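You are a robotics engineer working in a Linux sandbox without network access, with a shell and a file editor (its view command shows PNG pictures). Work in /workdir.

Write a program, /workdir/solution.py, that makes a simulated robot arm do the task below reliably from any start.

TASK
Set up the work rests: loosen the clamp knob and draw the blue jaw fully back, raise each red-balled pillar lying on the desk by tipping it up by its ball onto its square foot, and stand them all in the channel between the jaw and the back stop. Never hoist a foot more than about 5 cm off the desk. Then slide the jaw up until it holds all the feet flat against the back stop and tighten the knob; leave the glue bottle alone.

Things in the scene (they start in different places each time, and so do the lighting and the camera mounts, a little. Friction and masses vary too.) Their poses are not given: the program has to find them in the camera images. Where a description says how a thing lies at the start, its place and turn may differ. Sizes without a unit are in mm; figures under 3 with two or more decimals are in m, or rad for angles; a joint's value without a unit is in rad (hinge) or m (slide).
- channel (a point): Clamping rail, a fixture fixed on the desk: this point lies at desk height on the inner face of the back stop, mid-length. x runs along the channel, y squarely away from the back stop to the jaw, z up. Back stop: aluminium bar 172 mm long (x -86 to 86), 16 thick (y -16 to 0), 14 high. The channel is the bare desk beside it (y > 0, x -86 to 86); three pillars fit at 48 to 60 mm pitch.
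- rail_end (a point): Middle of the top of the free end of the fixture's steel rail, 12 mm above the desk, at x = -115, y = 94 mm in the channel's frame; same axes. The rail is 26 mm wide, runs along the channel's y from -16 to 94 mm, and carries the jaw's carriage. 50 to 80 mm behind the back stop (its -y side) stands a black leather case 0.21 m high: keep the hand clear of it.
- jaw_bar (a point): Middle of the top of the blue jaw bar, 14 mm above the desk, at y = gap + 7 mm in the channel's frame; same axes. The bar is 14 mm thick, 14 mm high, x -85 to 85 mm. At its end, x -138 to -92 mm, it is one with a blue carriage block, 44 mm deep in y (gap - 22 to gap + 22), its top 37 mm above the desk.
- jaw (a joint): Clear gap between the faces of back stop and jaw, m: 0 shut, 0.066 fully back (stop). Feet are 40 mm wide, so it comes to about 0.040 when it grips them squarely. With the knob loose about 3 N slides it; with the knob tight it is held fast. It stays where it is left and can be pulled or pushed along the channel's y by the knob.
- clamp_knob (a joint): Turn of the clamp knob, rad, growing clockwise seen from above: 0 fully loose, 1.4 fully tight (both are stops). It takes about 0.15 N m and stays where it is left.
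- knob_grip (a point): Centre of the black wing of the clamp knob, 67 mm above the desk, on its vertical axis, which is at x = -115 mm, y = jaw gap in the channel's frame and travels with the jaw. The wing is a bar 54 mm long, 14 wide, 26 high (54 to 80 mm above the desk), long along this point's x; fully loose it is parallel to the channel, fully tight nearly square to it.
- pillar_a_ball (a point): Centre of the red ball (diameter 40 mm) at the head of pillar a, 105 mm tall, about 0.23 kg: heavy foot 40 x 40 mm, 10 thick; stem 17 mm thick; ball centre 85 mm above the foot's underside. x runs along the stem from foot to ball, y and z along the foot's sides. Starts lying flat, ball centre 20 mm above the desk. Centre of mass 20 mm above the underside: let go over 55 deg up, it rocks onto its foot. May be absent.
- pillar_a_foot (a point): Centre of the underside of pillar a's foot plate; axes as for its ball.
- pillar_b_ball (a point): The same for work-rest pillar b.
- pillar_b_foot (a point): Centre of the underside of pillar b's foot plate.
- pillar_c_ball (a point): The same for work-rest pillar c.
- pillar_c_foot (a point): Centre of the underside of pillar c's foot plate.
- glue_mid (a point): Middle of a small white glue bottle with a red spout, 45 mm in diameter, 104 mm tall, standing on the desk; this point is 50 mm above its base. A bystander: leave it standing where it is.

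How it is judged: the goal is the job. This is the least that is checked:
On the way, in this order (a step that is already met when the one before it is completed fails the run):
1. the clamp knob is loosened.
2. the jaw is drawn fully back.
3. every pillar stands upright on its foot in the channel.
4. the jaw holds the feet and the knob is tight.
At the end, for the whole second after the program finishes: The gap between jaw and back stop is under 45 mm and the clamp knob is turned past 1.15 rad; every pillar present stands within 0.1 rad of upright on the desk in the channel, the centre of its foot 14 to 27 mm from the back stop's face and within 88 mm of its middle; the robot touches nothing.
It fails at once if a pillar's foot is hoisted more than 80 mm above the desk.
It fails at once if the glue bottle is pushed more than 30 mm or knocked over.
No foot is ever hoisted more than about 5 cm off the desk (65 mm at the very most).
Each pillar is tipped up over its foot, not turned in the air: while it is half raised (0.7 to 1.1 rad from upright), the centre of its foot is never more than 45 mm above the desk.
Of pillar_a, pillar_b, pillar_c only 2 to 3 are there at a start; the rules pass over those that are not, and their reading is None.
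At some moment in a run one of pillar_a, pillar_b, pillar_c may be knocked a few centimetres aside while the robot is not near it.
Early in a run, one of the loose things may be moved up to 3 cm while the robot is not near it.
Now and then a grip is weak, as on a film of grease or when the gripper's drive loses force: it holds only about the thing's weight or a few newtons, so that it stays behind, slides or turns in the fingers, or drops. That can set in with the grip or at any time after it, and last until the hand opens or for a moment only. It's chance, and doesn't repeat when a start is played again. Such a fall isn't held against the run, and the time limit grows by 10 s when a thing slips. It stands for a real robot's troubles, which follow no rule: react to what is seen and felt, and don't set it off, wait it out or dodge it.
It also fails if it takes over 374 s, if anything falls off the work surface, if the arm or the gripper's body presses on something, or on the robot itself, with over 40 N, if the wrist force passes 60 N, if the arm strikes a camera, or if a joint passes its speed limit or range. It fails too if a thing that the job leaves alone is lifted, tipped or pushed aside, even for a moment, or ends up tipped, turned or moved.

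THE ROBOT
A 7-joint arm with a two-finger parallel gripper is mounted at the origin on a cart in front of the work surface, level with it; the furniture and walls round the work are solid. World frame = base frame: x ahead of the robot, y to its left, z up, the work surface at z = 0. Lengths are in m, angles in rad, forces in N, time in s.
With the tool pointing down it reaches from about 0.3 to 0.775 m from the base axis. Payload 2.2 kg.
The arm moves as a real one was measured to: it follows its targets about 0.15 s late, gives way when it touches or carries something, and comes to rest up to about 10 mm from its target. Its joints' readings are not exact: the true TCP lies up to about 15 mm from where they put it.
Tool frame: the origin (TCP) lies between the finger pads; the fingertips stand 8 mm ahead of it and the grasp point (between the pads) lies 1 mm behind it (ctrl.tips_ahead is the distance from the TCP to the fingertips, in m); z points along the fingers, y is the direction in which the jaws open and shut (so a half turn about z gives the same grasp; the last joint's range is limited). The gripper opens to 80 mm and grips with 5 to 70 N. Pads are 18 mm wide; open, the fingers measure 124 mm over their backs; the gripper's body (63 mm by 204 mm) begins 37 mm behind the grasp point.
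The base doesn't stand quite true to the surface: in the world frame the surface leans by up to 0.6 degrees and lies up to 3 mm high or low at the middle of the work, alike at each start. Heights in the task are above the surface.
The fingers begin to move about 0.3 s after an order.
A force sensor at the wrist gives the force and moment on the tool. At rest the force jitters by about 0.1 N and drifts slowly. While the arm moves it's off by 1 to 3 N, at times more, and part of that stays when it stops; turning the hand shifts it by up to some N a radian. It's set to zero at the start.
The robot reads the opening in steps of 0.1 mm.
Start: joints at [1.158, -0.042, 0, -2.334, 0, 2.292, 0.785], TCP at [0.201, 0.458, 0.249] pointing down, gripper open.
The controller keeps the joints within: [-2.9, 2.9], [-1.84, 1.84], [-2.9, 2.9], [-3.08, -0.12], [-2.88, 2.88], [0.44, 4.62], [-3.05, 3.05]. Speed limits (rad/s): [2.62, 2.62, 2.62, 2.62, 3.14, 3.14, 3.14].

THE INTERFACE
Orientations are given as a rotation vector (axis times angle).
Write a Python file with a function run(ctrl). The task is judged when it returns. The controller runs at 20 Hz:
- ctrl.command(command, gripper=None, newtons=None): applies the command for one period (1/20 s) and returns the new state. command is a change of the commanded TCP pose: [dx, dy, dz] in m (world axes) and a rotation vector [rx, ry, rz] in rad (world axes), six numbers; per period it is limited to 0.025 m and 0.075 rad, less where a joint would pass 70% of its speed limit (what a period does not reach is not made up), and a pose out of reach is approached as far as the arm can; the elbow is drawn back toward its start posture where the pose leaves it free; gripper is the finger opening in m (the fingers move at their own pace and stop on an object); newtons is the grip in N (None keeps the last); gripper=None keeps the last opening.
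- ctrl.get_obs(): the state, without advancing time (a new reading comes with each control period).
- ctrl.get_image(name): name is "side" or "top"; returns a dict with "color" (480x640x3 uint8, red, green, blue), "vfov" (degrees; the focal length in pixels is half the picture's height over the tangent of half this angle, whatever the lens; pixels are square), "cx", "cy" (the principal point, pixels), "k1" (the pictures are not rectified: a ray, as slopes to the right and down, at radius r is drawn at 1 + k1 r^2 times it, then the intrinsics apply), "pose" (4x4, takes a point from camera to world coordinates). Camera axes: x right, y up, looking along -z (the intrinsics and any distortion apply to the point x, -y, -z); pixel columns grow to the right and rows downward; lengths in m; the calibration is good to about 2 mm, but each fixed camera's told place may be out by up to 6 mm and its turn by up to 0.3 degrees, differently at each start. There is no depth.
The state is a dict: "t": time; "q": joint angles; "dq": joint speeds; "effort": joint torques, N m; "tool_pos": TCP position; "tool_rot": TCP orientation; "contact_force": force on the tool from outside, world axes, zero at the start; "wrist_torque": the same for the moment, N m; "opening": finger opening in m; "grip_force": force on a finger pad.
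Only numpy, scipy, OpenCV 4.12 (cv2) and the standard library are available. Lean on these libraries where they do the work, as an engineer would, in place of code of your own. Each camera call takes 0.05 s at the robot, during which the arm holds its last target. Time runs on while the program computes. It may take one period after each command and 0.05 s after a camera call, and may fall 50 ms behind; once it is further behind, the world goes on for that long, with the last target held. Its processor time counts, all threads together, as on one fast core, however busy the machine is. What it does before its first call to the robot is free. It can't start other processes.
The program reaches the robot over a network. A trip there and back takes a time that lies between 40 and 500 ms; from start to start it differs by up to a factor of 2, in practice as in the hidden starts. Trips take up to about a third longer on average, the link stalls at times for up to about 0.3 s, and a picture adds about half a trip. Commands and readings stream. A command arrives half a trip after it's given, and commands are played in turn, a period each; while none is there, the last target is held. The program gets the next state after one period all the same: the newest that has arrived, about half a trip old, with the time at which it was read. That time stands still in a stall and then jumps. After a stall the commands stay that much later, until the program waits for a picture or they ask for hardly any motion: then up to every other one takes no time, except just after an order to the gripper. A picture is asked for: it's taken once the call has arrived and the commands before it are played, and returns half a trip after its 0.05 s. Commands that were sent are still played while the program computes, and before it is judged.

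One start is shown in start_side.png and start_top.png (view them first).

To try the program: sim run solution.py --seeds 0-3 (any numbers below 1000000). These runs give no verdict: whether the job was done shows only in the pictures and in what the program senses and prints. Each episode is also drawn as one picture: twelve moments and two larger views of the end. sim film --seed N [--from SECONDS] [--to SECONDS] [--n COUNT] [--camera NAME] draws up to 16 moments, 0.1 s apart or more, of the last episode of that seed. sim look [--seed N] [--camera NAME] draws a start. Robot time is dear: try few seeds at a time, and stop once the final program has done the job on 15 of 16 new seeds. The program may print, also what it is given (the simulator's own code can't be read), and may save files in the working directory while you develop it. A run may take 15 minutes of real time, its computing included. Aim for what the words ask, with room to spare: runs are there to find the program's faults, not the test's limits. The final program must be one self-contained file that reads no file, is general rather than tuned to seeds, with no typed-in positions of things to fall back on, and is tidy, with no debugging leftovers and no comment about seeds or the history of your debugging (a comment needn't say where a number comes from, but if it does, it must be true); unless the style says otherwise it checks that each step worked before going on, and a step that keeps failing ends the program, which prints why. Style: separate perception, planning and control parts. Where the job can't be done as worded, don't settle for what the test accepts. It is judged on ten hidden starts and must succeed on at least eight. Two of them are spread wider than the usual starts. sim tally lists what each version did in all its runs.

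View /workdir/start_side.png

View /workdir/start_top.png

```bash
cd /workdir; ls -la; sim --help; nproc; python3 -V; python3 -c "import matplotlib"
```

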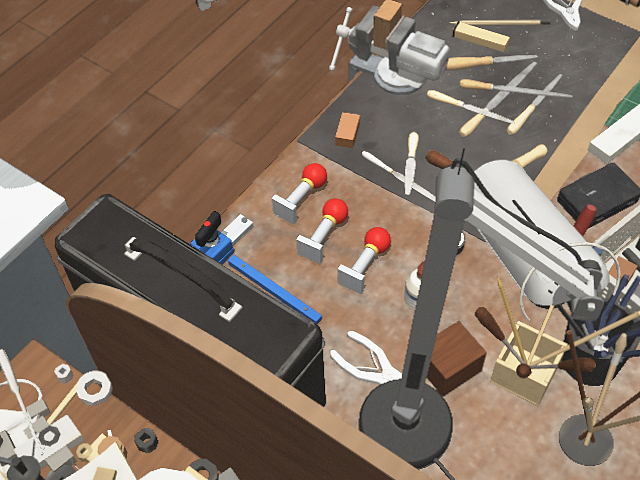

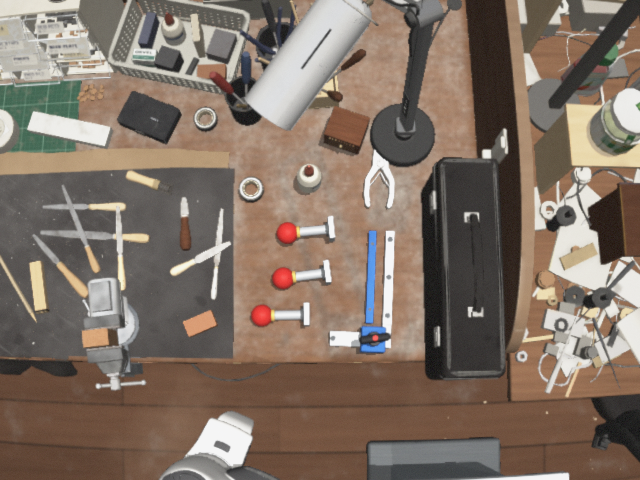

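```text
total 1024
drwxr-xr-x  3 agent agent   4096 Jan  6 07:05 .
drwxr-xr-x 23 root  root    4096 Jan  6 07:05 ..
drwxr-xr-x  2 agent agent   4096 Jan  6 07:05 pics
-rw-r--r--  1 agent agent 536998 Jan  1  1970 start_side.png
-rw-r--r--  1 agent agent 494334 Jan  1  1970 start_top.png
usage: sim [-h] {run,look,film,tally} ...

positional arguments:
  {run,look,film,tally}

options:
  -h, --help            show this help message and exit
4
Python 3.13.15
Traceback (most recent call last):
  File "<string>", line 1, in <module>
    import matplotlib
ModuleNotFoundError: No module named 'matplotlib'
```

```bash
cd /workdir; for c in run look film tally; do sim $c --help; done; ls pics; for s in 1 2 3 4 5 6 7 8; do sim look --seed $s --camera top; done; ls -la pics
```

```text
usage: sim run [-h] [--seeds SEEDS] [--film] program

positional arguments:
  program

options:
  -h, --help     show this help message and exit
  --seeds SEEDS
  --film
usage: sim look [-h] [--seed SEED] [--camera CAMERA]

options:
  -h, --help       show this help message and exit
  --seed SEED
  --camera CAMERA
usage: sim film [-h] [--seed SEED] [--from START] [--to STOP] [--n N]
                [--camera CAMERA]

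options:
  -h, --help       show this help message and exit
  --seed SEED
  --from START
  --to STOP
  --n N
  --camera CAMERA
usage: sim tally [-h] [program]

positional arguments:
  program

options:
  -h, --help  show this help message and exit
picture: /workdir/pics/look_1.png
picture: /workdir/pics/look_2.png
picture: /workdir/pics/look_3.png
picture: /workdir/pics/look_4.png
picture: /workdir/pics/look_5.png
picture: /workdir/pics/look_6.png
picture: /workdir/pics/look_7.png
picture: /workdir/pics/look_8.png
total 3872
drwxr-xr-x 2 agent agent   4096 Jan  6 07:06 .
drwxr-xr-x 3 agent agent   4096 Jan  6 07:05 ..
-rw-r--r-- 1 agent agent 488131 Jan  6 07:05 look_1.png
-rw-r--r-- 1 agent agent 491943 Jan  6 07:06 look_2.png
-rw-r--r-- 1 agent agent 488487 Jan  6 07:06 look_3.png
-rw-r--r-- 1 agent agent 495450 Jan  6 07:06 look_4.png
-rw-r--r-- 1 agent agent 498933 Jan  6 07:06 look_5.png
-rw-r--r-- 1 agent agent 485459 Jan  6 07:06 look_6.png
-rw-r--r-- 1 agent agent 493598 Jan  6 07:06 look_7.png
-rw-r--r-- 1 agent agent 496072 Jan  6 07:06 look_8.png
```

```bash
cd /workdir; python3 -c "
import cv2,numpy as np
ims=[cv2.imread(f'pics/look_{i}.png') for i in range(1,9)]
print(ims[0].shape)
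c=[cv2.resize(i[120:400,200:480],None,fx=1.7,fy=1.7,interpolation=cv2.INTER_CUBIC) for i in ims]
cv2.imwrite('m.png',np.vstack([np.hstack(c[:4]),np.hstack(c[4:])]))
"
```

View /workdir/m.png

```text
(480, 640, 3)
```

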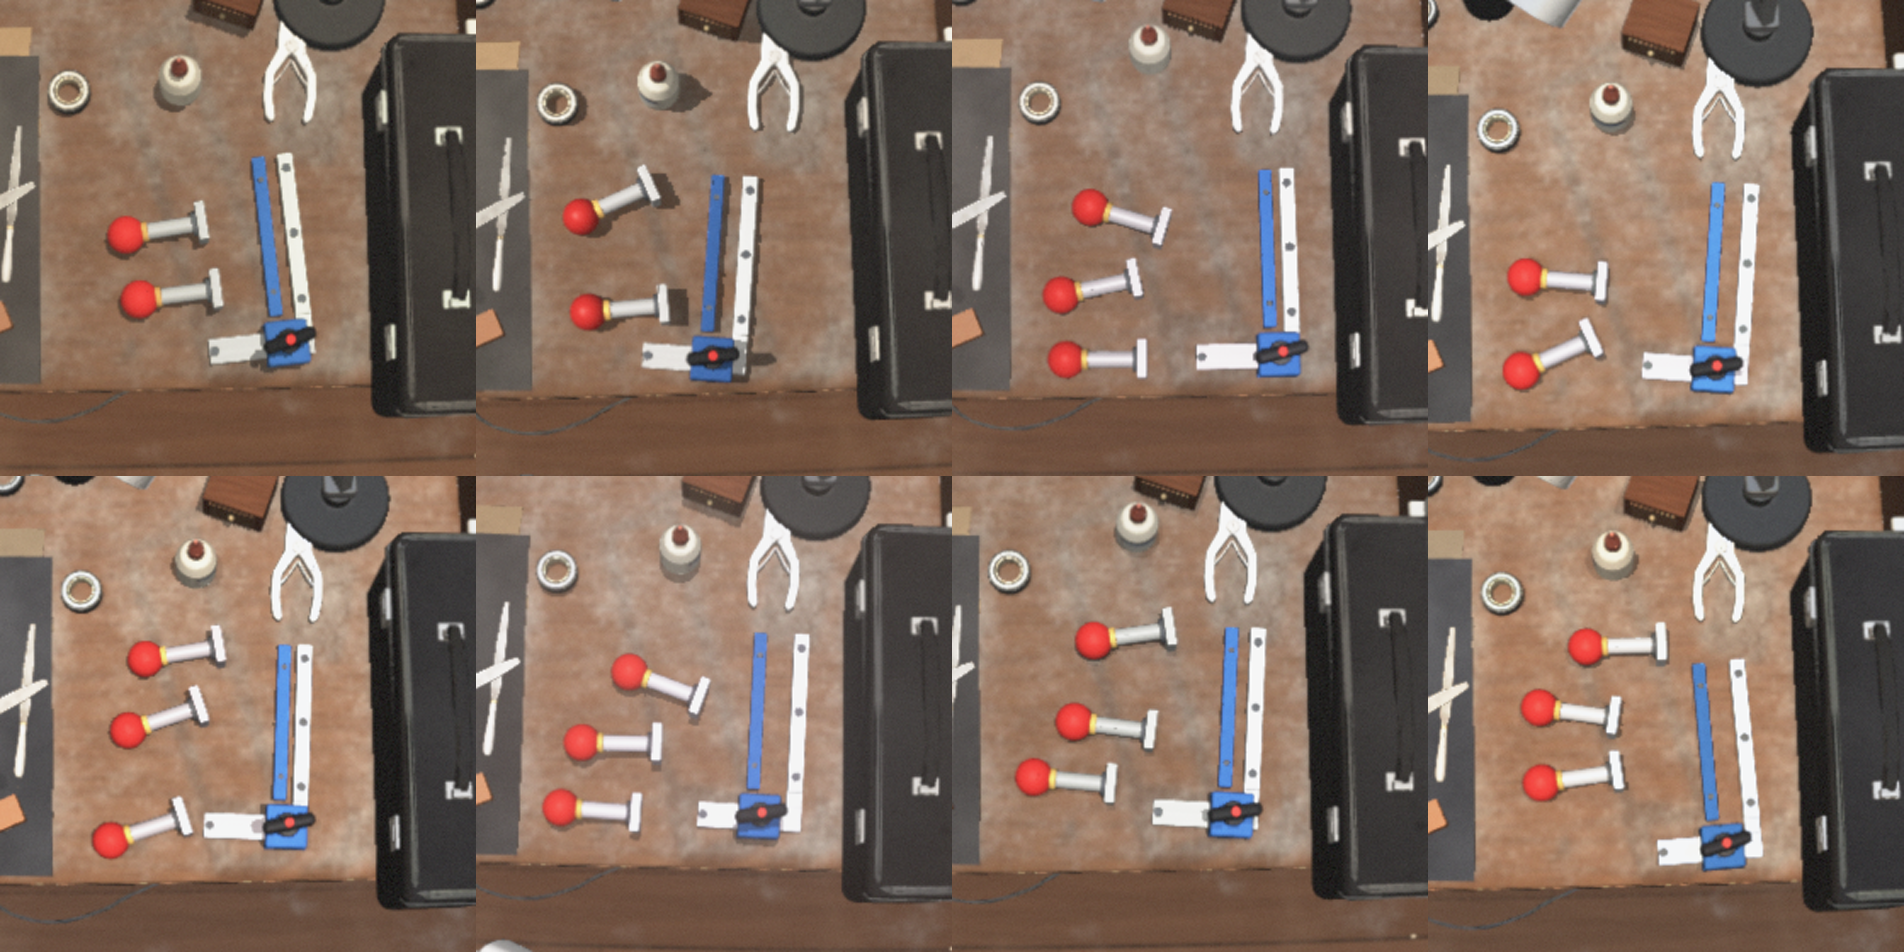

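```bash
cd /workdir; mkdir -p data; cat > grab.py <<'E'
import numpy as np, pickle, time, os
def run(ctrl):
    o=ctrl.get_obs(); print(o, ctrl.tips_ahead, [a for a in dir(ctrl) if not a.startswith('_')])
    d={}
    for n in ('top','side'):
        d[n]=ctrl.get_image(n); print(n,ctrl.get_obs()['t'],{k:v for k,v in d[n].items() if k!='color'})
    pickle.dump(d,open('/workdir/data/s_%d.pkl'%(time.time_ns()),'wb'))
E
sim run grab.py --seeds 0-5; ls data pics
```

```text
seed 0: ran (1.88 s)
  peaks (forces smoothed over 0.04 s; joint_speed as a share of its limit): {'wrist_N': 0.03, 'joint_speed': 0.0}
  printed:
    {'t': 0.0, 'q': array([ 1.15789084e+00, -4.23507583e-02,  1.17677940e-04, -2.33630418e+00,
            4.09116457e-08,  2.29235432e+00,  7.85417386e-01]), 'dq': array([-0.00136885, -0.00101137, -0.00105879, -0.00072356,  0.00034226,
            0.00174271,  0.0002801 ]), 'effort': array([  0.07932485, -27.05228348,   0.05872816,  21.05822754,
             0.46315652,   2.37524143,   0.04871829]), 'tool_pos': array([0.20026044, 0.45726699, 0.24860714]), 'tool_rot': array([ 2.62881912e+00,  1.71854207e+00, -2.09758038e-03]), 'contact_force': array([0., 0., 0.]), 'wrist_torque': array([-0.00266473, -0.00172365, -0.00400818]), 'grip_force': 0.0, 'opening': 0.08054599999999999} 0.008 ['MotionError', 'command', 'get_image', 'get_obs', 'tips_ahead']
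    top 0.1917 {'vfov': 35.030010186408894, 'cx': 321.66678792335114, 'cy': 242.43876055681653, 'k1': -0.29591890541659444, 'pose': array([[ 0.00257896,  0.98245051, -0.18650562,  0.33389604],
           [-0.99999264,  0.0030638 ,  0.00231142,  0.3108742 ],
           [ 0.00284228,  0.18649828,  0.98245118,  1.36331983],
           [ 0.        ,  0.        ,  0.        ,  1.        ]])}
    side 0.5 {'vfov': 28.993371355325845, 'cx': 329.81784782751276, 'cy': 235.50400746108497, 'k1': 0.060566934836852694, 'pose': array([[ 0.80908743, -0.47300011,  0.34878134,  1.01158648],
           [ 0.58760259,  0.66123276, -0.46636298, -0.32769337],
           [-0.01003591,  0.58227325,  0.81293121,  1.13498058],
           [ 0.        ,  0.        ,  0.        ,  1.        ]])}
seed 1: ran (1.77 s)
  peaks (forces smoothed over 0.04 s; joint_speed as a share of its limit): {'wrist_N': 0.03, 'joint_speed': 0.0}
  printed:
    {'t': 0.0, 'q': array([ 1.15790205e+00, -4.23404882e-02,  1.02049675e-04, -2.33631533e+00,
            3.20657076e-06,  2.29238397e+00,  7.85395236e-01]), 'dq': array([-0.00117236, -0.00051236,  0.00150475,  0.00043883,  0.00051092,
            0.0007228 ,  0.00066505]), 'effort': array([  0.0806696 , -27.04227726,   0.06353852,  21.07013884,
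             0.47206993,   2.37908452,   0.04856162]), 'tool_pos': array([0.20026247, 0.45726708, 0.24859981]), 'tool_rot': array([ 2.62881158e+00,  1.71856651e+00, -2.08941356e-03]), 'contact_force': array([0., 0., 0.]), 'wrist_torque': array([ 0.00395531, -0.00904958,  0.00267741]), 'grip_force': 0.0, 'opening': 0.08054599999999999} 0.008 ['MotionError', 'command', 'get_image', 'get_obs', 'tips_ahead']
    top 0.1583 {'vfov': 35.030010186408894, 'cx': 321.66678792335114, 'cy': 242.43876055681653, 'k1': -0.29591890541659444, 'pose': array([[-0.01909226,  0.98654982, -0.16234201,  0.33368726],
           [-0.99980939, -0.01817574,  0.00712907,  0.30018139],
           [ 0.00408249,  0.16244718,  0.9867088 ,  1.35884065],
           [ 0.        ,  0.        ,  0.        ,  1.        ]])}
    side 0.3917 {'vfov': 28.993371355325845, 'cx': 329.81784782751276, 'cy': 235.50400746108497, 'k1': 0.060566934836852694, 'pose': array([[ 0.78924238, -0.50342327,  0.35165533,  1.02909112],
           [ 0.61406013,  0.65180741, -0.4450587 , -0.32269028],
           [-0.00515864,  0.56719671,  0.8235662 ,  1.15823933],
           [ 0.        ,  0.        ,  0.        ,  1.        ]])}
seed 2: ran (1.97 s)
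  peaks (forces smoothed over 0.04 s; joint_speed as a share of its limit): {'wrist_N': 0.03, 'joint_speed': 0.0}
  printed:
    {'t': 0.0, 'q': array([ 1.15791713e+00, -4.23401046e-02,  1.09257152e-04, -2.33630522e+00,
           -8.98568055e-06,  2.29239296e+00,  7.85402704e-01]), 'dq': array([ 8.12411840e-04,  2.37403007e-05,  8.59238469e-04, -1.70313461e-03,
            3.45052856e-04,  3.71986152e-05,  2.49700382e-04]), 'effort': array([  0.07914433, -27.05146184,   0.04858342,  21.0581184 ,
             0.46589783,   2.37592054,   0.03789498]), 'tool_pos': array([0.20025581, 0.45727649, 0.24860476]), 'tool_rot': array([ 2.62879388e+00,  1.71859785e+00, -2.05667158e-03]), 'contact_force': array([0., 0., 0.]), 'wrist_torque': array([ 0.00099613,  0.00519689, -0.00283042]), 'grip_force': 0.0, 'opening': 0.08054599999999999} 0.008 ['MotionError', 'command', 'get_image', 'get_obs', 'tips_ahead']
    top 0.2667 {'vfov': 35.030010186408894, 'cx': 321.66678792335114, 'cy': 242.43876055681653, 'k1': -0.29591890541659444, 'pose': array([[-0.02898708,  0.98288865, -0.18190563,  0.31986273],
           [-0.99955054, -0.02989426, -0.00224666,  0.29267109],
           [-0.00764616,  0.18175875,  0.98331343,  1.38766728],
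           [ 0.        ,  0.        ,  0.        ,  1.        ]])}
    side 0.5833 {'vfov': 28.993371355325845, 'cx': 329.81784782751276, 'cy': 235.50400746108497, 'k1': 0.060566934836852694, 'pose': array([[ 0.81642588, -0.46503149,  0.34233681,  1.03418658],
           [ 0.57743643,  0.66156779, -0.47842997, -0.32774535],
           [-0.00399401,  0.58828035,  0.80864719,  1.15334591],
           [ 0.        ,  0.        ,  0.        ,  1.        ]])}
seed 3: ran (1.89 s)
  peaks (forces smoothed over 0.04 s; joint_speed as a share of its limit): {'wrist_N': 0.03, 'joint_speed': 0.0}
  printed:
    {'t': 0.0, 'q': array([ 1.15790627e+00, -4.23421210e-02,  9.80643061e-05, -2.33630649e+00,
            1.82891430e-05,  2.29237806e+00,  7.85406238e-01]), 'dq': array([ 1.11040379e-04,  2.88927395e-04, -2.11154351e-04, -1.39028850e-03,
           -3.05923382e-04, -1.11467235e-03,  7.44769137e-05]), 'effort': array([  0.08930326, -27.04718884,   0.05380756,  21.04898019,
             0.46563768,   2.3817284 ,   0.05064996]), 'tool_pos': array([0.20026195, 0.45726999, 0.24860391]), 'tool_rot': array([ 2.62883953e+00,  1.71854586e+00, -2.09328281e-03]), 'contact_force': array([0., 0., 0.]), 'wrist_torque': array([-0.00263243, -0.00365956, -0.0055961 ]), 'grip_force': 0.0, 'opening': 0.08054599999999999} 0.008 ['MotionError', 'command', 'get_image', 'get_obs', 'tips_ahead']
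    top 0.2 {'vfov': 35.030010186408894, 'cx': 321.66678792335114, 'cy': 242.43876055681653, 'k1': -0.29591890541659444, 'pose': array([[-0.01232446,  0.98547285, -0.16938525,  0.33512995],
           [-0.99991439, -0.01289072, -0.0022437 ,  0.29224247],
           [-0.0043946 ,  0.16934309,  0.98554736,  1.38263541],
           [ 0.        ,  0.        ,  0.        ,  1.        ]])}
    side 0.4917 {'vfov': 28.993371355325845, 'cx': 329.81784782751276, 'cy': 235.50400746108497, 'k1': 0.060566934836852694, 'pose': array([[ 0.80950389, -0.48785007,  0.32665848,  1.01115037],
           [ 0.58689226,  0.65707725, -0.47308241, -0.33020374],
           [ 0.01615344,  0.57467538,  0.81822202,  1.1499666 ],
           [ 0.        ,  0.        ,  0.        ,  1.        ]])}
seed 4: ran (1.72 s)
  peaks (forces smoothed over 0.04 s; joint_speed as a share of its limit): {'wrist_N': 0.03, 'joint_speed': 0.0}
  printed:
    {'t': 0.0, 'q': array([ 1.15790469e+00, -4.23400164e-02,  1.06092667e-04, -2.33629751e+00,
            5.54421263e-06,  2.29237730e+00,  7.85381920e-01]), 'dq': array([-4.13676180e-04, -1.05156814e-03, -5.62852799e-04, -4.06672397e-04,
            2.09410801e-04, -5.66275029e-04,  7.09930942e-05]), 'effort': array([  0.08273524, -27.05955992,   0.05015096,  21.05995343,
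             0.46108573,   2.38909353,   0.03547097]), 'tool_pos': array([0.20026152, 0.45727377, 0.24860666]), 'tool_rot': array([ 2.62880174e+00,  1.71859469e+00, -2.07674317e-03]), 'contact_force': array([0., 0., 0.]), 'wrist_torque': array([ 0.01039429, -0.00746562,  0.01116228]), 'grip_force': 0.0, 'opening': 0.08054599999999999} 0.008 ['MotionError', 'command', 'get_image', 'get_obs', 'tips_ahead']
    top 0.1667 {'vfov': 35.030010186408894, 'cx': 321.66678792335114, 'cy': 242.43876055681653, 'k1': -0.29591890541659444, 'pose': array([[-0.03251593,  0.98159114, -0.18820613,  0.33588869],
           [-0.99946489, -0.03126381,  0.00961841,  0.29838643],
           [ 0.0035573 ,  0.18841817,  0.98208245,  1.35544662],
           [ 0.        ,  0.        ,  0.        ,  1.        ]])}
    side 0.3583 {'vfov': 28.993371355325845, 'cx': 329.81784782751276, 'cy': 235.50400746108497, 'k1': 0.060566934836852694, 'pose': array([[ 0.78742354, -0.51423111,  0.33989783,  1.01810643],
           [ 0.61619462,  0.64200782, -0.45621283, -0.32141961],
           [ 0.01638177,  0.56867594,  0.82239851,  1.15876407],
           [ 0.        ,  0.        ,  0.        ,  1.        ]])}
seed 5: ran (1.85 s)
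  peaks (forces smoothed over 0.04 s; joint_speed as a share of its limit): {'wrist_N': 0.03, 'joint_speed': 0.0}
  printed:
    {'t': 0.0, 'q': array([ 1.15790711e+00, -4.23518990e-02,  1.03178771e-04, -2.33632358e+00,
            7.67303916e-06,  2.29236322e+00,  7.85378525e-01]), 'dq': array([-0.00068423, -0.00164595,  0.0004626 , -0.00074451,  0.00028634,
           -0.00199178, -0.00070804]), 'effort': array([  0.08690881, -27.06199027,   0.05932183,  21.04437438,
             0.45928008,   2.37343551,   0.05280168]), 'tool_pos': array([0.20025653, 0.45726231, 0.24860014]), 'tool_rot': array([ 2.62878869e+00,  1.71858896e+00, -2.11537684e-03]), 'contact_force': array([0., 0., 0.]), 'wrist_torque': array([-0.00087844,  0.0023513 ,  0.00376916]), 'grip_force': 0.0, 'opening': 0.08054599999999999} 0.008 ['MotionError', 'command', 'get_image', 'get_obs', 'tips_ahead']
    top 0.1167 {'vfov': 35.030010186408894, 'cx': 321.66678792335114, 'cy': 242.43876055681653, 'k1': -0.29591890541659444, 'pose': array([[-1.96150514e-02,  9.80884078e-01, -1.93601849e-01,
             3.10207628e-01],
           [-9.99807125e-01, -1.90537930e-02,  4.76083247e-03,
             2.98585781e-01],
           [ 9.80975216e-04,  1.93657892e-01,  9.81068631e-01,
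             1.38536903e+00],
           [ 0.00000000e+00,  0.00000000e+00,  0.00000000e+00,
             1.00000000e+00]])}
    side 0.5 {'vfov': 28.993371355325845, 'cx': 329.81784782751276, 'cy': 235.50400746108497, 'k1': 0.060566934836852694, 'pose': array([[ 0.80634625, -0.47037899,  0.35853778,  1.04009409],
           [ 0.59138966,  0.64943342, -0.47801098, -0.33289125],
           [-0.00800009,  0.5974779 ,  0.80184547,  1.14416131],
           [ 0.        ,  0.        ,  0.        ,  1.        ]])}
6 run
data:
s_1799219202153485194.pkl
s_1799219202163345891.pkl
s_1799219202424095317.pkl
s_1799219203255285922.pkl
s_1799219205105815505.pkl
s_1799219205163700847.pkl

pics:
look_1.png
look_2.png
look_3.png
look_4.png
look_5.png
look_6.png
look_7.png
look_8.png
```

```bash
cd /workdir; cat > v.py <<'E'
import pickle,glob,cv2,numpy as np
fs=sorted(glob.glob('data/s_*.pkl'))
D=[pickle.load(open(f,'rb')) for f in fs]
c=[cv2.resize(d['side']['color'][130:370,150:470,::-1],None,fx=2,fy=2,interpolation=cv2.INTER_CUBIC) for d in D]
cv2.imwrite('m.png',np.vstack([np.hstack(c[:3]),np.hstack(c[3:])]))
d=D[0]
cv2.imwrite('m2.png',np.hstack([cv2.resize(d['top']['color'][200:380,230:420,::-1],None,fx=5,fy=5,interpolation=cv2.INTER_NEAREST),cv2.resize(d['side']['color'][150:330,180:400,::-1],None,fx=5,fy=5,interpolation=cv2.INTER_NEAREST)]))
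def ray(c,u,v):
    f=240/np.tan(np.radians(c['vfov']/2)); p=np.array([u-c['cx'],v-c['cy']])/f; q=p.copy()
    for _ in range(20): q=p/(1+c['k1']*q@q)
    return c['pose'][:3,3],c['pose'][:3,:3]@np.array([q[0],-q[1],-1])
for n,(u,v,z) in dict(knob=(375,338,.08),end=(390,232,.014),ball=(262,315,.02),ball2=(287,232,.02),glue=(309,176,.08),case=(436,270,.21),lamp=(275,120,.35)).items():
    o,r=ray(d['top'],u,v); print(n,o+r*(z-o[2])/r[2])
E
python3 v.py
```

View /workdir/m.png

View /workdir/m2.png

```text
knob [0.39191598 0.20599875 0.08      ]
end [0.58814245 0.16979368 0.014     ]
ball [0.43840364 0.40421365 0.02      ]
ball2 [0.58946954 0.35833273 0.02      ]
glue [0.67853975 0.31614247 0.08      ]
case [0.49056723 0.116533   0.21      ]
lamp [0.6911872  0.35915632 0.35      ]
```

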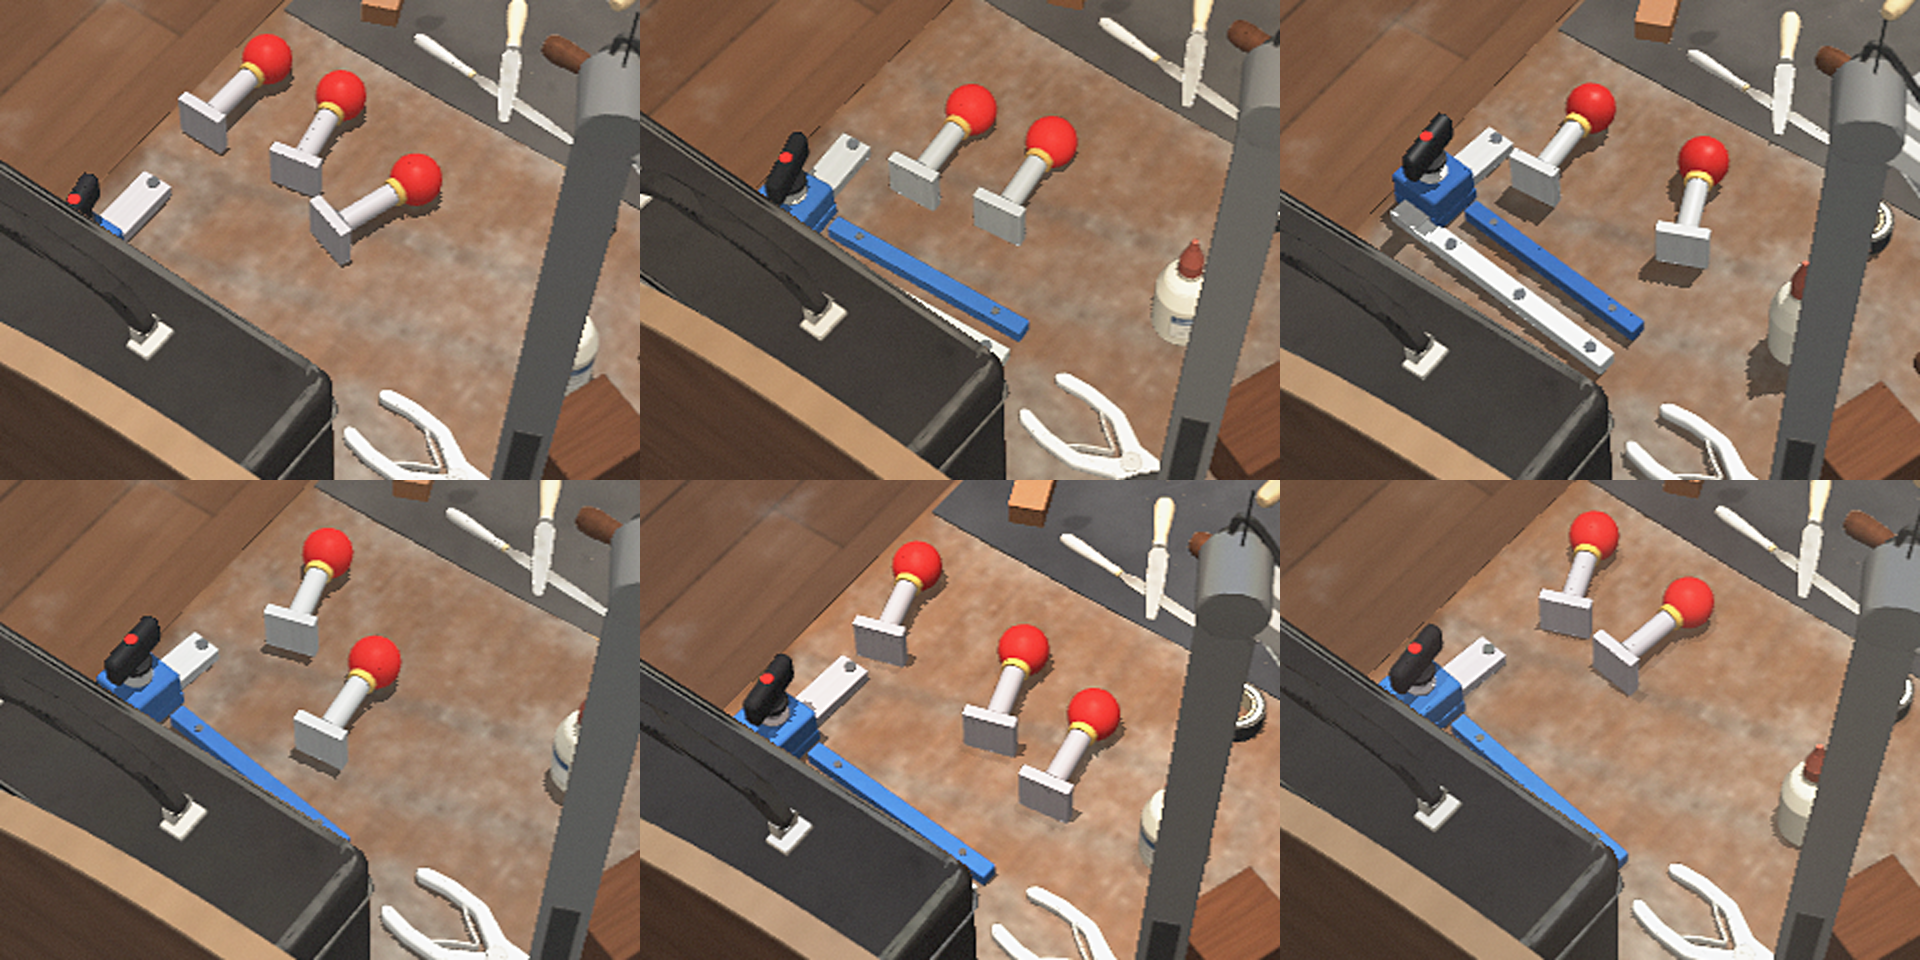

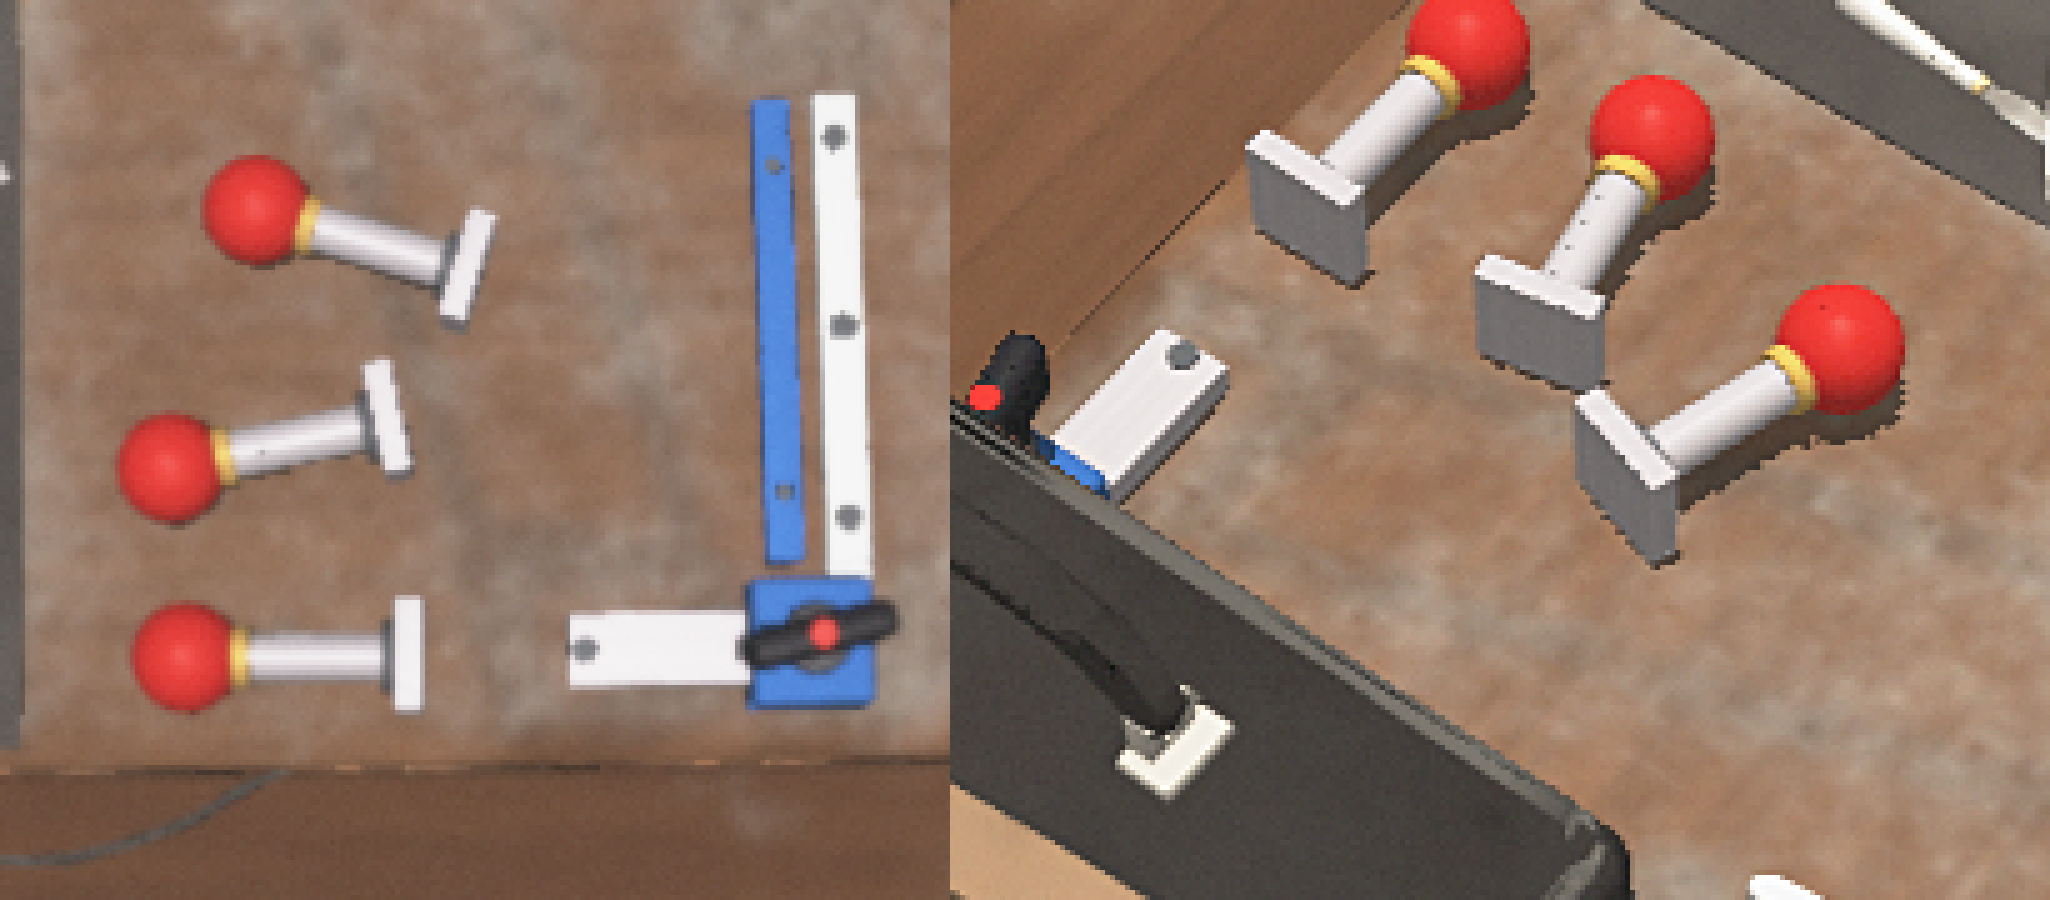

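```bash
cd /workdir; cat > exp1.py <<'E'
import numpy as np, pickle, cv2
from scipy.spatial.transform import Rotation as R
def run(ctrl):
    o=ctrl.get_obs(); S=dict(p=o['tool_pos'].copy(),r=R.from_rotvec(o['tool_rot'])); log=[]; ims=[]
    def step(p,r,g=None,n=None):
        o=ctrl.command(np.r_[p-S['p'],(r*S['r'].inv()).as_rotvec()],g,n); S['p']=p.copy();S['r']=r
        log.append((p.copy(),r.as_rotvec(),o)); return o
    def move(p,r,T,g=None,w=1.0):
        p=np.array(p);p0,r0=S['p'],S['r']; d=(r*r0.inv()).as_rotvec(); n=int(T*20)
        for i in range(1,n+1):
            s=i/n; s=s*s*(3-2*s); o=step(p0+s*(p-p0),R.from_rotvec(s*d)*r0,g)
        for i in range(int(w*20)): o=step(p,r)
        print(round(o['t'],2),'err',np.round((o['tool_pos']-p)*1e3,1),np.round((R.from_rotvec(o['tool_rot'])*r.inv()).as_rotvec(),3),'F',np.round(o['contact_force'],1),np.round(o['wrist_torque'],2),'q',np.round(o['q'],2),o['opening'])
        return o
    def H(yaw,lean): return R.from_euler('z',yaw)*R.from_euler('x',-lean)*R.from_matrix([[0,1,0],[1,0,0],[0,0,-1]])
    def pic(): ims.append((ctrl.get_obs(),ctrl.get_image('top'),ctrl.get_image('side')))
    pic()
    move([.45,.33,.15],H(0,0),3); pic()
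    move([.45,.30,.13],H(0,.8),2.5,g=.04); pic()
    move([.45,.30,.13],H(.7,.5),2.5,g=0); pic()
    move([.52,.26,.08],H(0,.0),2.5,g=0)
    for d in (.002,.002,.002,.002,-.002,-.002,-.002,-.002): move(S['p']+[d,d,d],S['r'],.1,w=.7)
    o=move([.52,.26,.035],H(0,.0),1.5); f0=o['contact_force']
    for i in range(120):
        o=step(S['p']-[0,0,.0005],S['r'])
        if o['contact_force'][2]-f0[2]>10: break
    move(S['p'],S['r'],.1); move(S['p']+[0,0,.05],S['r'],1)
    pickle.dump((log,ims),open('/workdir/data/e1.pkl','wb'))
E
sim run exp1.py --seeds 0 --film; python3 -c "
import pickle,numpy as np,cv2
log,ims=pickle.load(open('data/e1.pkl','rb'))
for p,r,o in log[-130:-20:2]: print(round(o['t'],2),np.round(p*1e3,1),np.round(o['tool_pos']*1e3,1),np.round(o['contact_force'],1))
cv2.imwrite('m.png',np.vstack([np.hstack([i[k]['color'][...,::-1] for i in ims[1:]]) for k in (1,2)]))
"; ls pics
```

View /workdir/m.png

```text
seed 0: ran (31.81 s)
  peaks (forces smoothed over 0.04 s; joint_speed as a share of its limit): {'wrist_N': 33.66, 'joint_speed': 0.15}
  printed:
    4.52 err [-4.2 -3.2  1.8] [-0.015  0.005 -0.011] F [-0.4  0.2 -0.2] [ 0.01 -0.    0.  ] q [ 0.74  0.28 -0.1  -2.2   0.03  2.46 -0.16] 0.08054599999999999
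    8.56 err [-2.2  0.9 -1.9] [0.042 0.01  0.   ] F [-0.3 -0.1 -0.4] [ 1.02 -0.01 -0.  ] q [ 0.95  0.57 -0.2  -1.83 -0.43  1.81  0.18] 0.039964
    12.61 err [ 0.   2.6 -3.9] [-0.01   0.006 -0.031] F [-0.7 -0.3 -0.4] [ 0.55  0.45 -0.  ] q [ 0.91  0.35 -0.22 -2.2  -0.66  2.39 -0.23] 0.000412
    16.63 err [-4.7 -3.1  2.7] [-0.019  0.007 -0.004] F [-0.4  0.1  0.1] [0.   0.   0.01] q [ 0.52  0.47 -0.05 -2.11  0.02  2.57 -0.32] 0.000412
    17.45 err [-4.3 -2.5  2.7] [-0.013  0.003 -0.004] F [-0.5 -0.  -0. ] [-0.02  0.01 -0.01] q [ 0.51  0.47 -0.04 -2.1   0.02  2.57 -0.32] 0.000412
    18.25 err [-4.  -2.   2.4] [-0.007 -0.    -0.003] F [-0.6 -0.1  0.1] [-0.03  0.02 -0.  ] q [ 0.5   0.48 -0.04 -2.1   0.02  2.57 -0.32] 0.000412
    19.04 err [-3.5 -1.5  2.2] [-0.003 -0.005 -0.002] F [-0.5 -0.1 -0. ] [-0.04  0.02 -0.  ] q [ 0.5   0.48 -0.03 -2.09  0.02  2.57 -0.32] 0.000412
    19.85 err [-3.  -1.1  1.9] [ 0.002 -0.009 -0.001] F [-0.4  0.1  0.1] [-0.03  0.02 -0.  ] q [ 0.5   0.48 -0.03 -2.08  0.02  2.57 -0.32] 0.000412
    20.65 err [-1.5 -0.1  1.5] [ 0.001 -0.005 -0.002] F [-0.2  0.1  0.2] [-0.04  0.    0.  ] q [ 0.49  0.48 -0.02 -2.08  0.02  2.57 -0.32] 0.000412
    21.43 err [-0.6  0.4  1.7] [-0.001 -0.001 -0.004] F [-0.2  0.4  0.3] [-0.02  0.01 -0.  ] q [ 0.49  0.48 -0.02 -2.08  0.02  2.57 -0.32] 0.000412
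    22.15 err [-1.   0.2  1.3] [-0.003  0.005 -0.006] F [-0.5  0.3 -0. ] [-0.03  0.01 -0.01] q [ 0.49  0.48 -0.02 -2.09  0.02  2.57 -0.32] 0.000412
    23.05 err [-1.4  0.1  1.1] [-0.005  0.011 -0.008] F [-0.4  0.3  0.5] [-0.02  0.    0.  ] q [ 0.49  0.48 -0.02 -2.09  0.02  2.57 -0.32] 0.000412
    25.52 err [-3.4 -1.2 20.8] [-0.005  0.008 -0.008] F [-4.4 -1.6 17.8] [-0.51  0.77 -0.03] q [ 0.48  0.54 -0.02 -2.1   0.02  2.62 -0.32] 0.000412
    28.24 err [-2.1 -0.7 36. ] [-0.002  0.001 -0.008] F [-7.4 -3.3 32.8] [-0.84  1.3  -0.05] q [ 0.48  0.54 -0.02 -2.1   0.02  2.63 -0.32] 0.000412
    30.15 err [ 3.7  2.8 -3.9] [ 0.008 -0.015 -0.007] F [-0.5  0.2  0.2] [-0.03  0.03  0.01] q [ 0.48  0.53 -0.02 -2.09  0.02  2.63 -0.32] 0.000412
seed 0 drawn, picture: /workdir/pics/film_7_0.png
1 run
23.79 [520.  260.   57.5] [516.8 259.1  74.7] [0.1 0.6 0.6]
23.9 [520. 260.  53.] [516.3 258.9  70.1] [0.  0.4 0. ]
24.0 [520.  260.   48.7] [515.9 258.6  65.5] [-0.7 -0.   0.1]
24.06 [520.  260.   44.7] [515.7 258.5  62.9] [-0.6  0.5 -0.6]
24.06 [520.  260.   41.2] [515.7 258.5  62.9] [-0.6  0.5 -0.6]
24.3 [520.  260.   38.3] [515.8 258.6  56.4] [-1.5 -0.4  5.3]
24.39 [520.  260.   36.3] [515.8 258.6  56.4] [-1.6 -0.5  5.3]
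24.5 [520.  260.   35.1] [515.8 258.5  56.4] [-1.9 -0.8  6.7]
24.59 [520. 260.  35.] [515.8 258.5  56.2] [-2.9 -1.  10.7]
24.69 [520. 260.  35.] [515.8 258.6  56. ] [-3.5 -1.2 13. ]
24.78 [520. 260.  35.] [516.1 258.7  55.9] [-4.3 -1.5 15.6]
24.9 [520. 260.  35.] [516.4 258.8  55.8] [-4.3 -1.6 17.4]
25.0 [520. 260.  35.] [516.5 258.8  55.8] [-4.6 -1.8 17.9]
25.09 [520. 260.  35.] [516.6 258.8  55.8] [-4.4 -1.7 17.6]
25.2 [520. 260.  35.] [516.6 258.8  55.8] [-4.4 -1.8 17.9]
25.29 [520. 260.  35.] [516.6 258.8  55.8] [-4.4 -1.8 18.1]
25.4 [520. 260.  35.] [516.6 258.8  55.8] [-4.4 -1.9 17.8]
25.5 [520. 260.  35.] [516.6 258.8  55.7] [-4.5 -1.6 17.8]
25.59 [520.  260.   34.5] [516.6 258.8  55.8] [-4.4 -1.7 18. ]
25.68 [520.  260.   33.5] [516.6 258.8  55.8] [-4.5 -1.6 17.7]
25.78 [520.  260.   32.5] [516.6 258.8  55.8] [-4.3 -1.6 17.9]
25.78 [520.  260.   31.5] [516.6 258.8  55.8] [-4.3 -1.6 17.9]
25.97 [520.  260.   30.5] [516.6 258.8  55.7] [-5.1 -2.  19.7]
26.07 [520.  260.   29.5] [516.6 258.8  55.7] [-5.  -2.1 19.8]
26.2 [520.  260.   28.5] [516.6 258.8  55.6] [-5.5 -2.2 20.5]
26.3 [520.  260.   27.5] [516.6 258.8  55.6] [-5.5 -2.2 21.4]
26.4 [520.  260.   26.5] [516.5 258.8  55.5] [-5.9 -2.4 22.6]
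26.48 [520.  260.   25.5] [516.5 258.8  55.5] [-6.1 -2.5 23.4]
26.59 [520.  260.   24.5] [516.5 258.8  55.4] [-6.6 -2.8 24.5]
26.69 [520.  260.   23.5] [516.5 258.8  55.4] [-6.8 -2.7 25.4]
26.79 [520.  260.   22.5] [516.7 258.9  55.3] [-6.5 -2.5 25.6]
26.89 [520.  260.   21.5] [517.1 259.   55.3] [-6.3 -2.5 26.8]
26.92 [520.  260.   20.5] [517.2 259.   55.3] [-6.4 -2.7 27.1]
26.92 [520.  260.   19.5] [517.2 259.   55.3] [-6.4 -2.7 27.1]
27.2 [520. 260.  19.] [517.6 259.1  55.1] [-7.1 -3.2 29.8]
27.28 [520. 260.  19.] [517.6 259.2  55.1] [-7.  -3.1 30.4]
27.4 [520. 260.  19.] [517.7 259.2  55. ] [-7.1 -3.3 31.6]
27.49 [520. 260.  19.] [517.8 259.2  55. ] [-7.2 -3.1 32.6]
27.6 [520. 260.  19.] [517.9 259.3  55. ] [-7.3 -3.3 32.8]
27.7 [520. 260.  19.] [517.9 259.3  55. ] [-7.4 -3.4 32.7]
27.8 [520. 260.  19.] [517.9 259.3  55. ] [-7.4 -3.2 32.7]
27.88 [520. 260.  19.] [517.9 259.3  55. ] [-7.4 -3.3 32.8]
28.0 [520. 260.  19.] [517.9 259.3  55. ] [-7.4 -3.2 32.8]
28.08 [520. 260.  19.] [517.9 259.3  55. ] [-7.2 -3.3 32.6]
28.19 [520. 260.  19.] [518.  259.3  55. ] [-7.6 -3.3 32.8]
28.29 [520.  260.   19.4] [517.9 259.3  55. ] [-7.4 -3.2 32.9]
28.4 [520. 260.  22.] [517.9 259.3  55. ] [-7.5 -3.3 32.8]
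28.42 [520.  260.   26.8] [517.9 259.3  55. ] [-7.6 -3.1 32.9]
28.42 [520.  260.   33.1] [517.9 259.3  55. ] [-7.6 -3.1 32.9]
28.69 [520.  260.   40.3] [518.  259.3  55. ] [-7.7 -3.4 32.8]
28.79 [520.  260.   47.7] [517.9 259.3  55. ] [-7.5 -3.3 32.8]
28.9 [520.  260.   54.9] [518.  259.3  55. ] [-7.9 -3.7 32.6]
29.0 [520.  260.   61.2] [518.1 259.3  55.2] [-5.5 -2.8 26.8]
29.08 [520. 260.  66.] [518.5 259.5  55.5] [-5.  -2.2 21.5]
29.2 [520.  260.   68.6] [519.  259.7  55.9] [-3.4 -2.  13.9]
film_7_0.png
look_1.png
look_2.png
look_3.png
look_4.png
look_5.png
look_6.png
look_7.png
look_8.png
```

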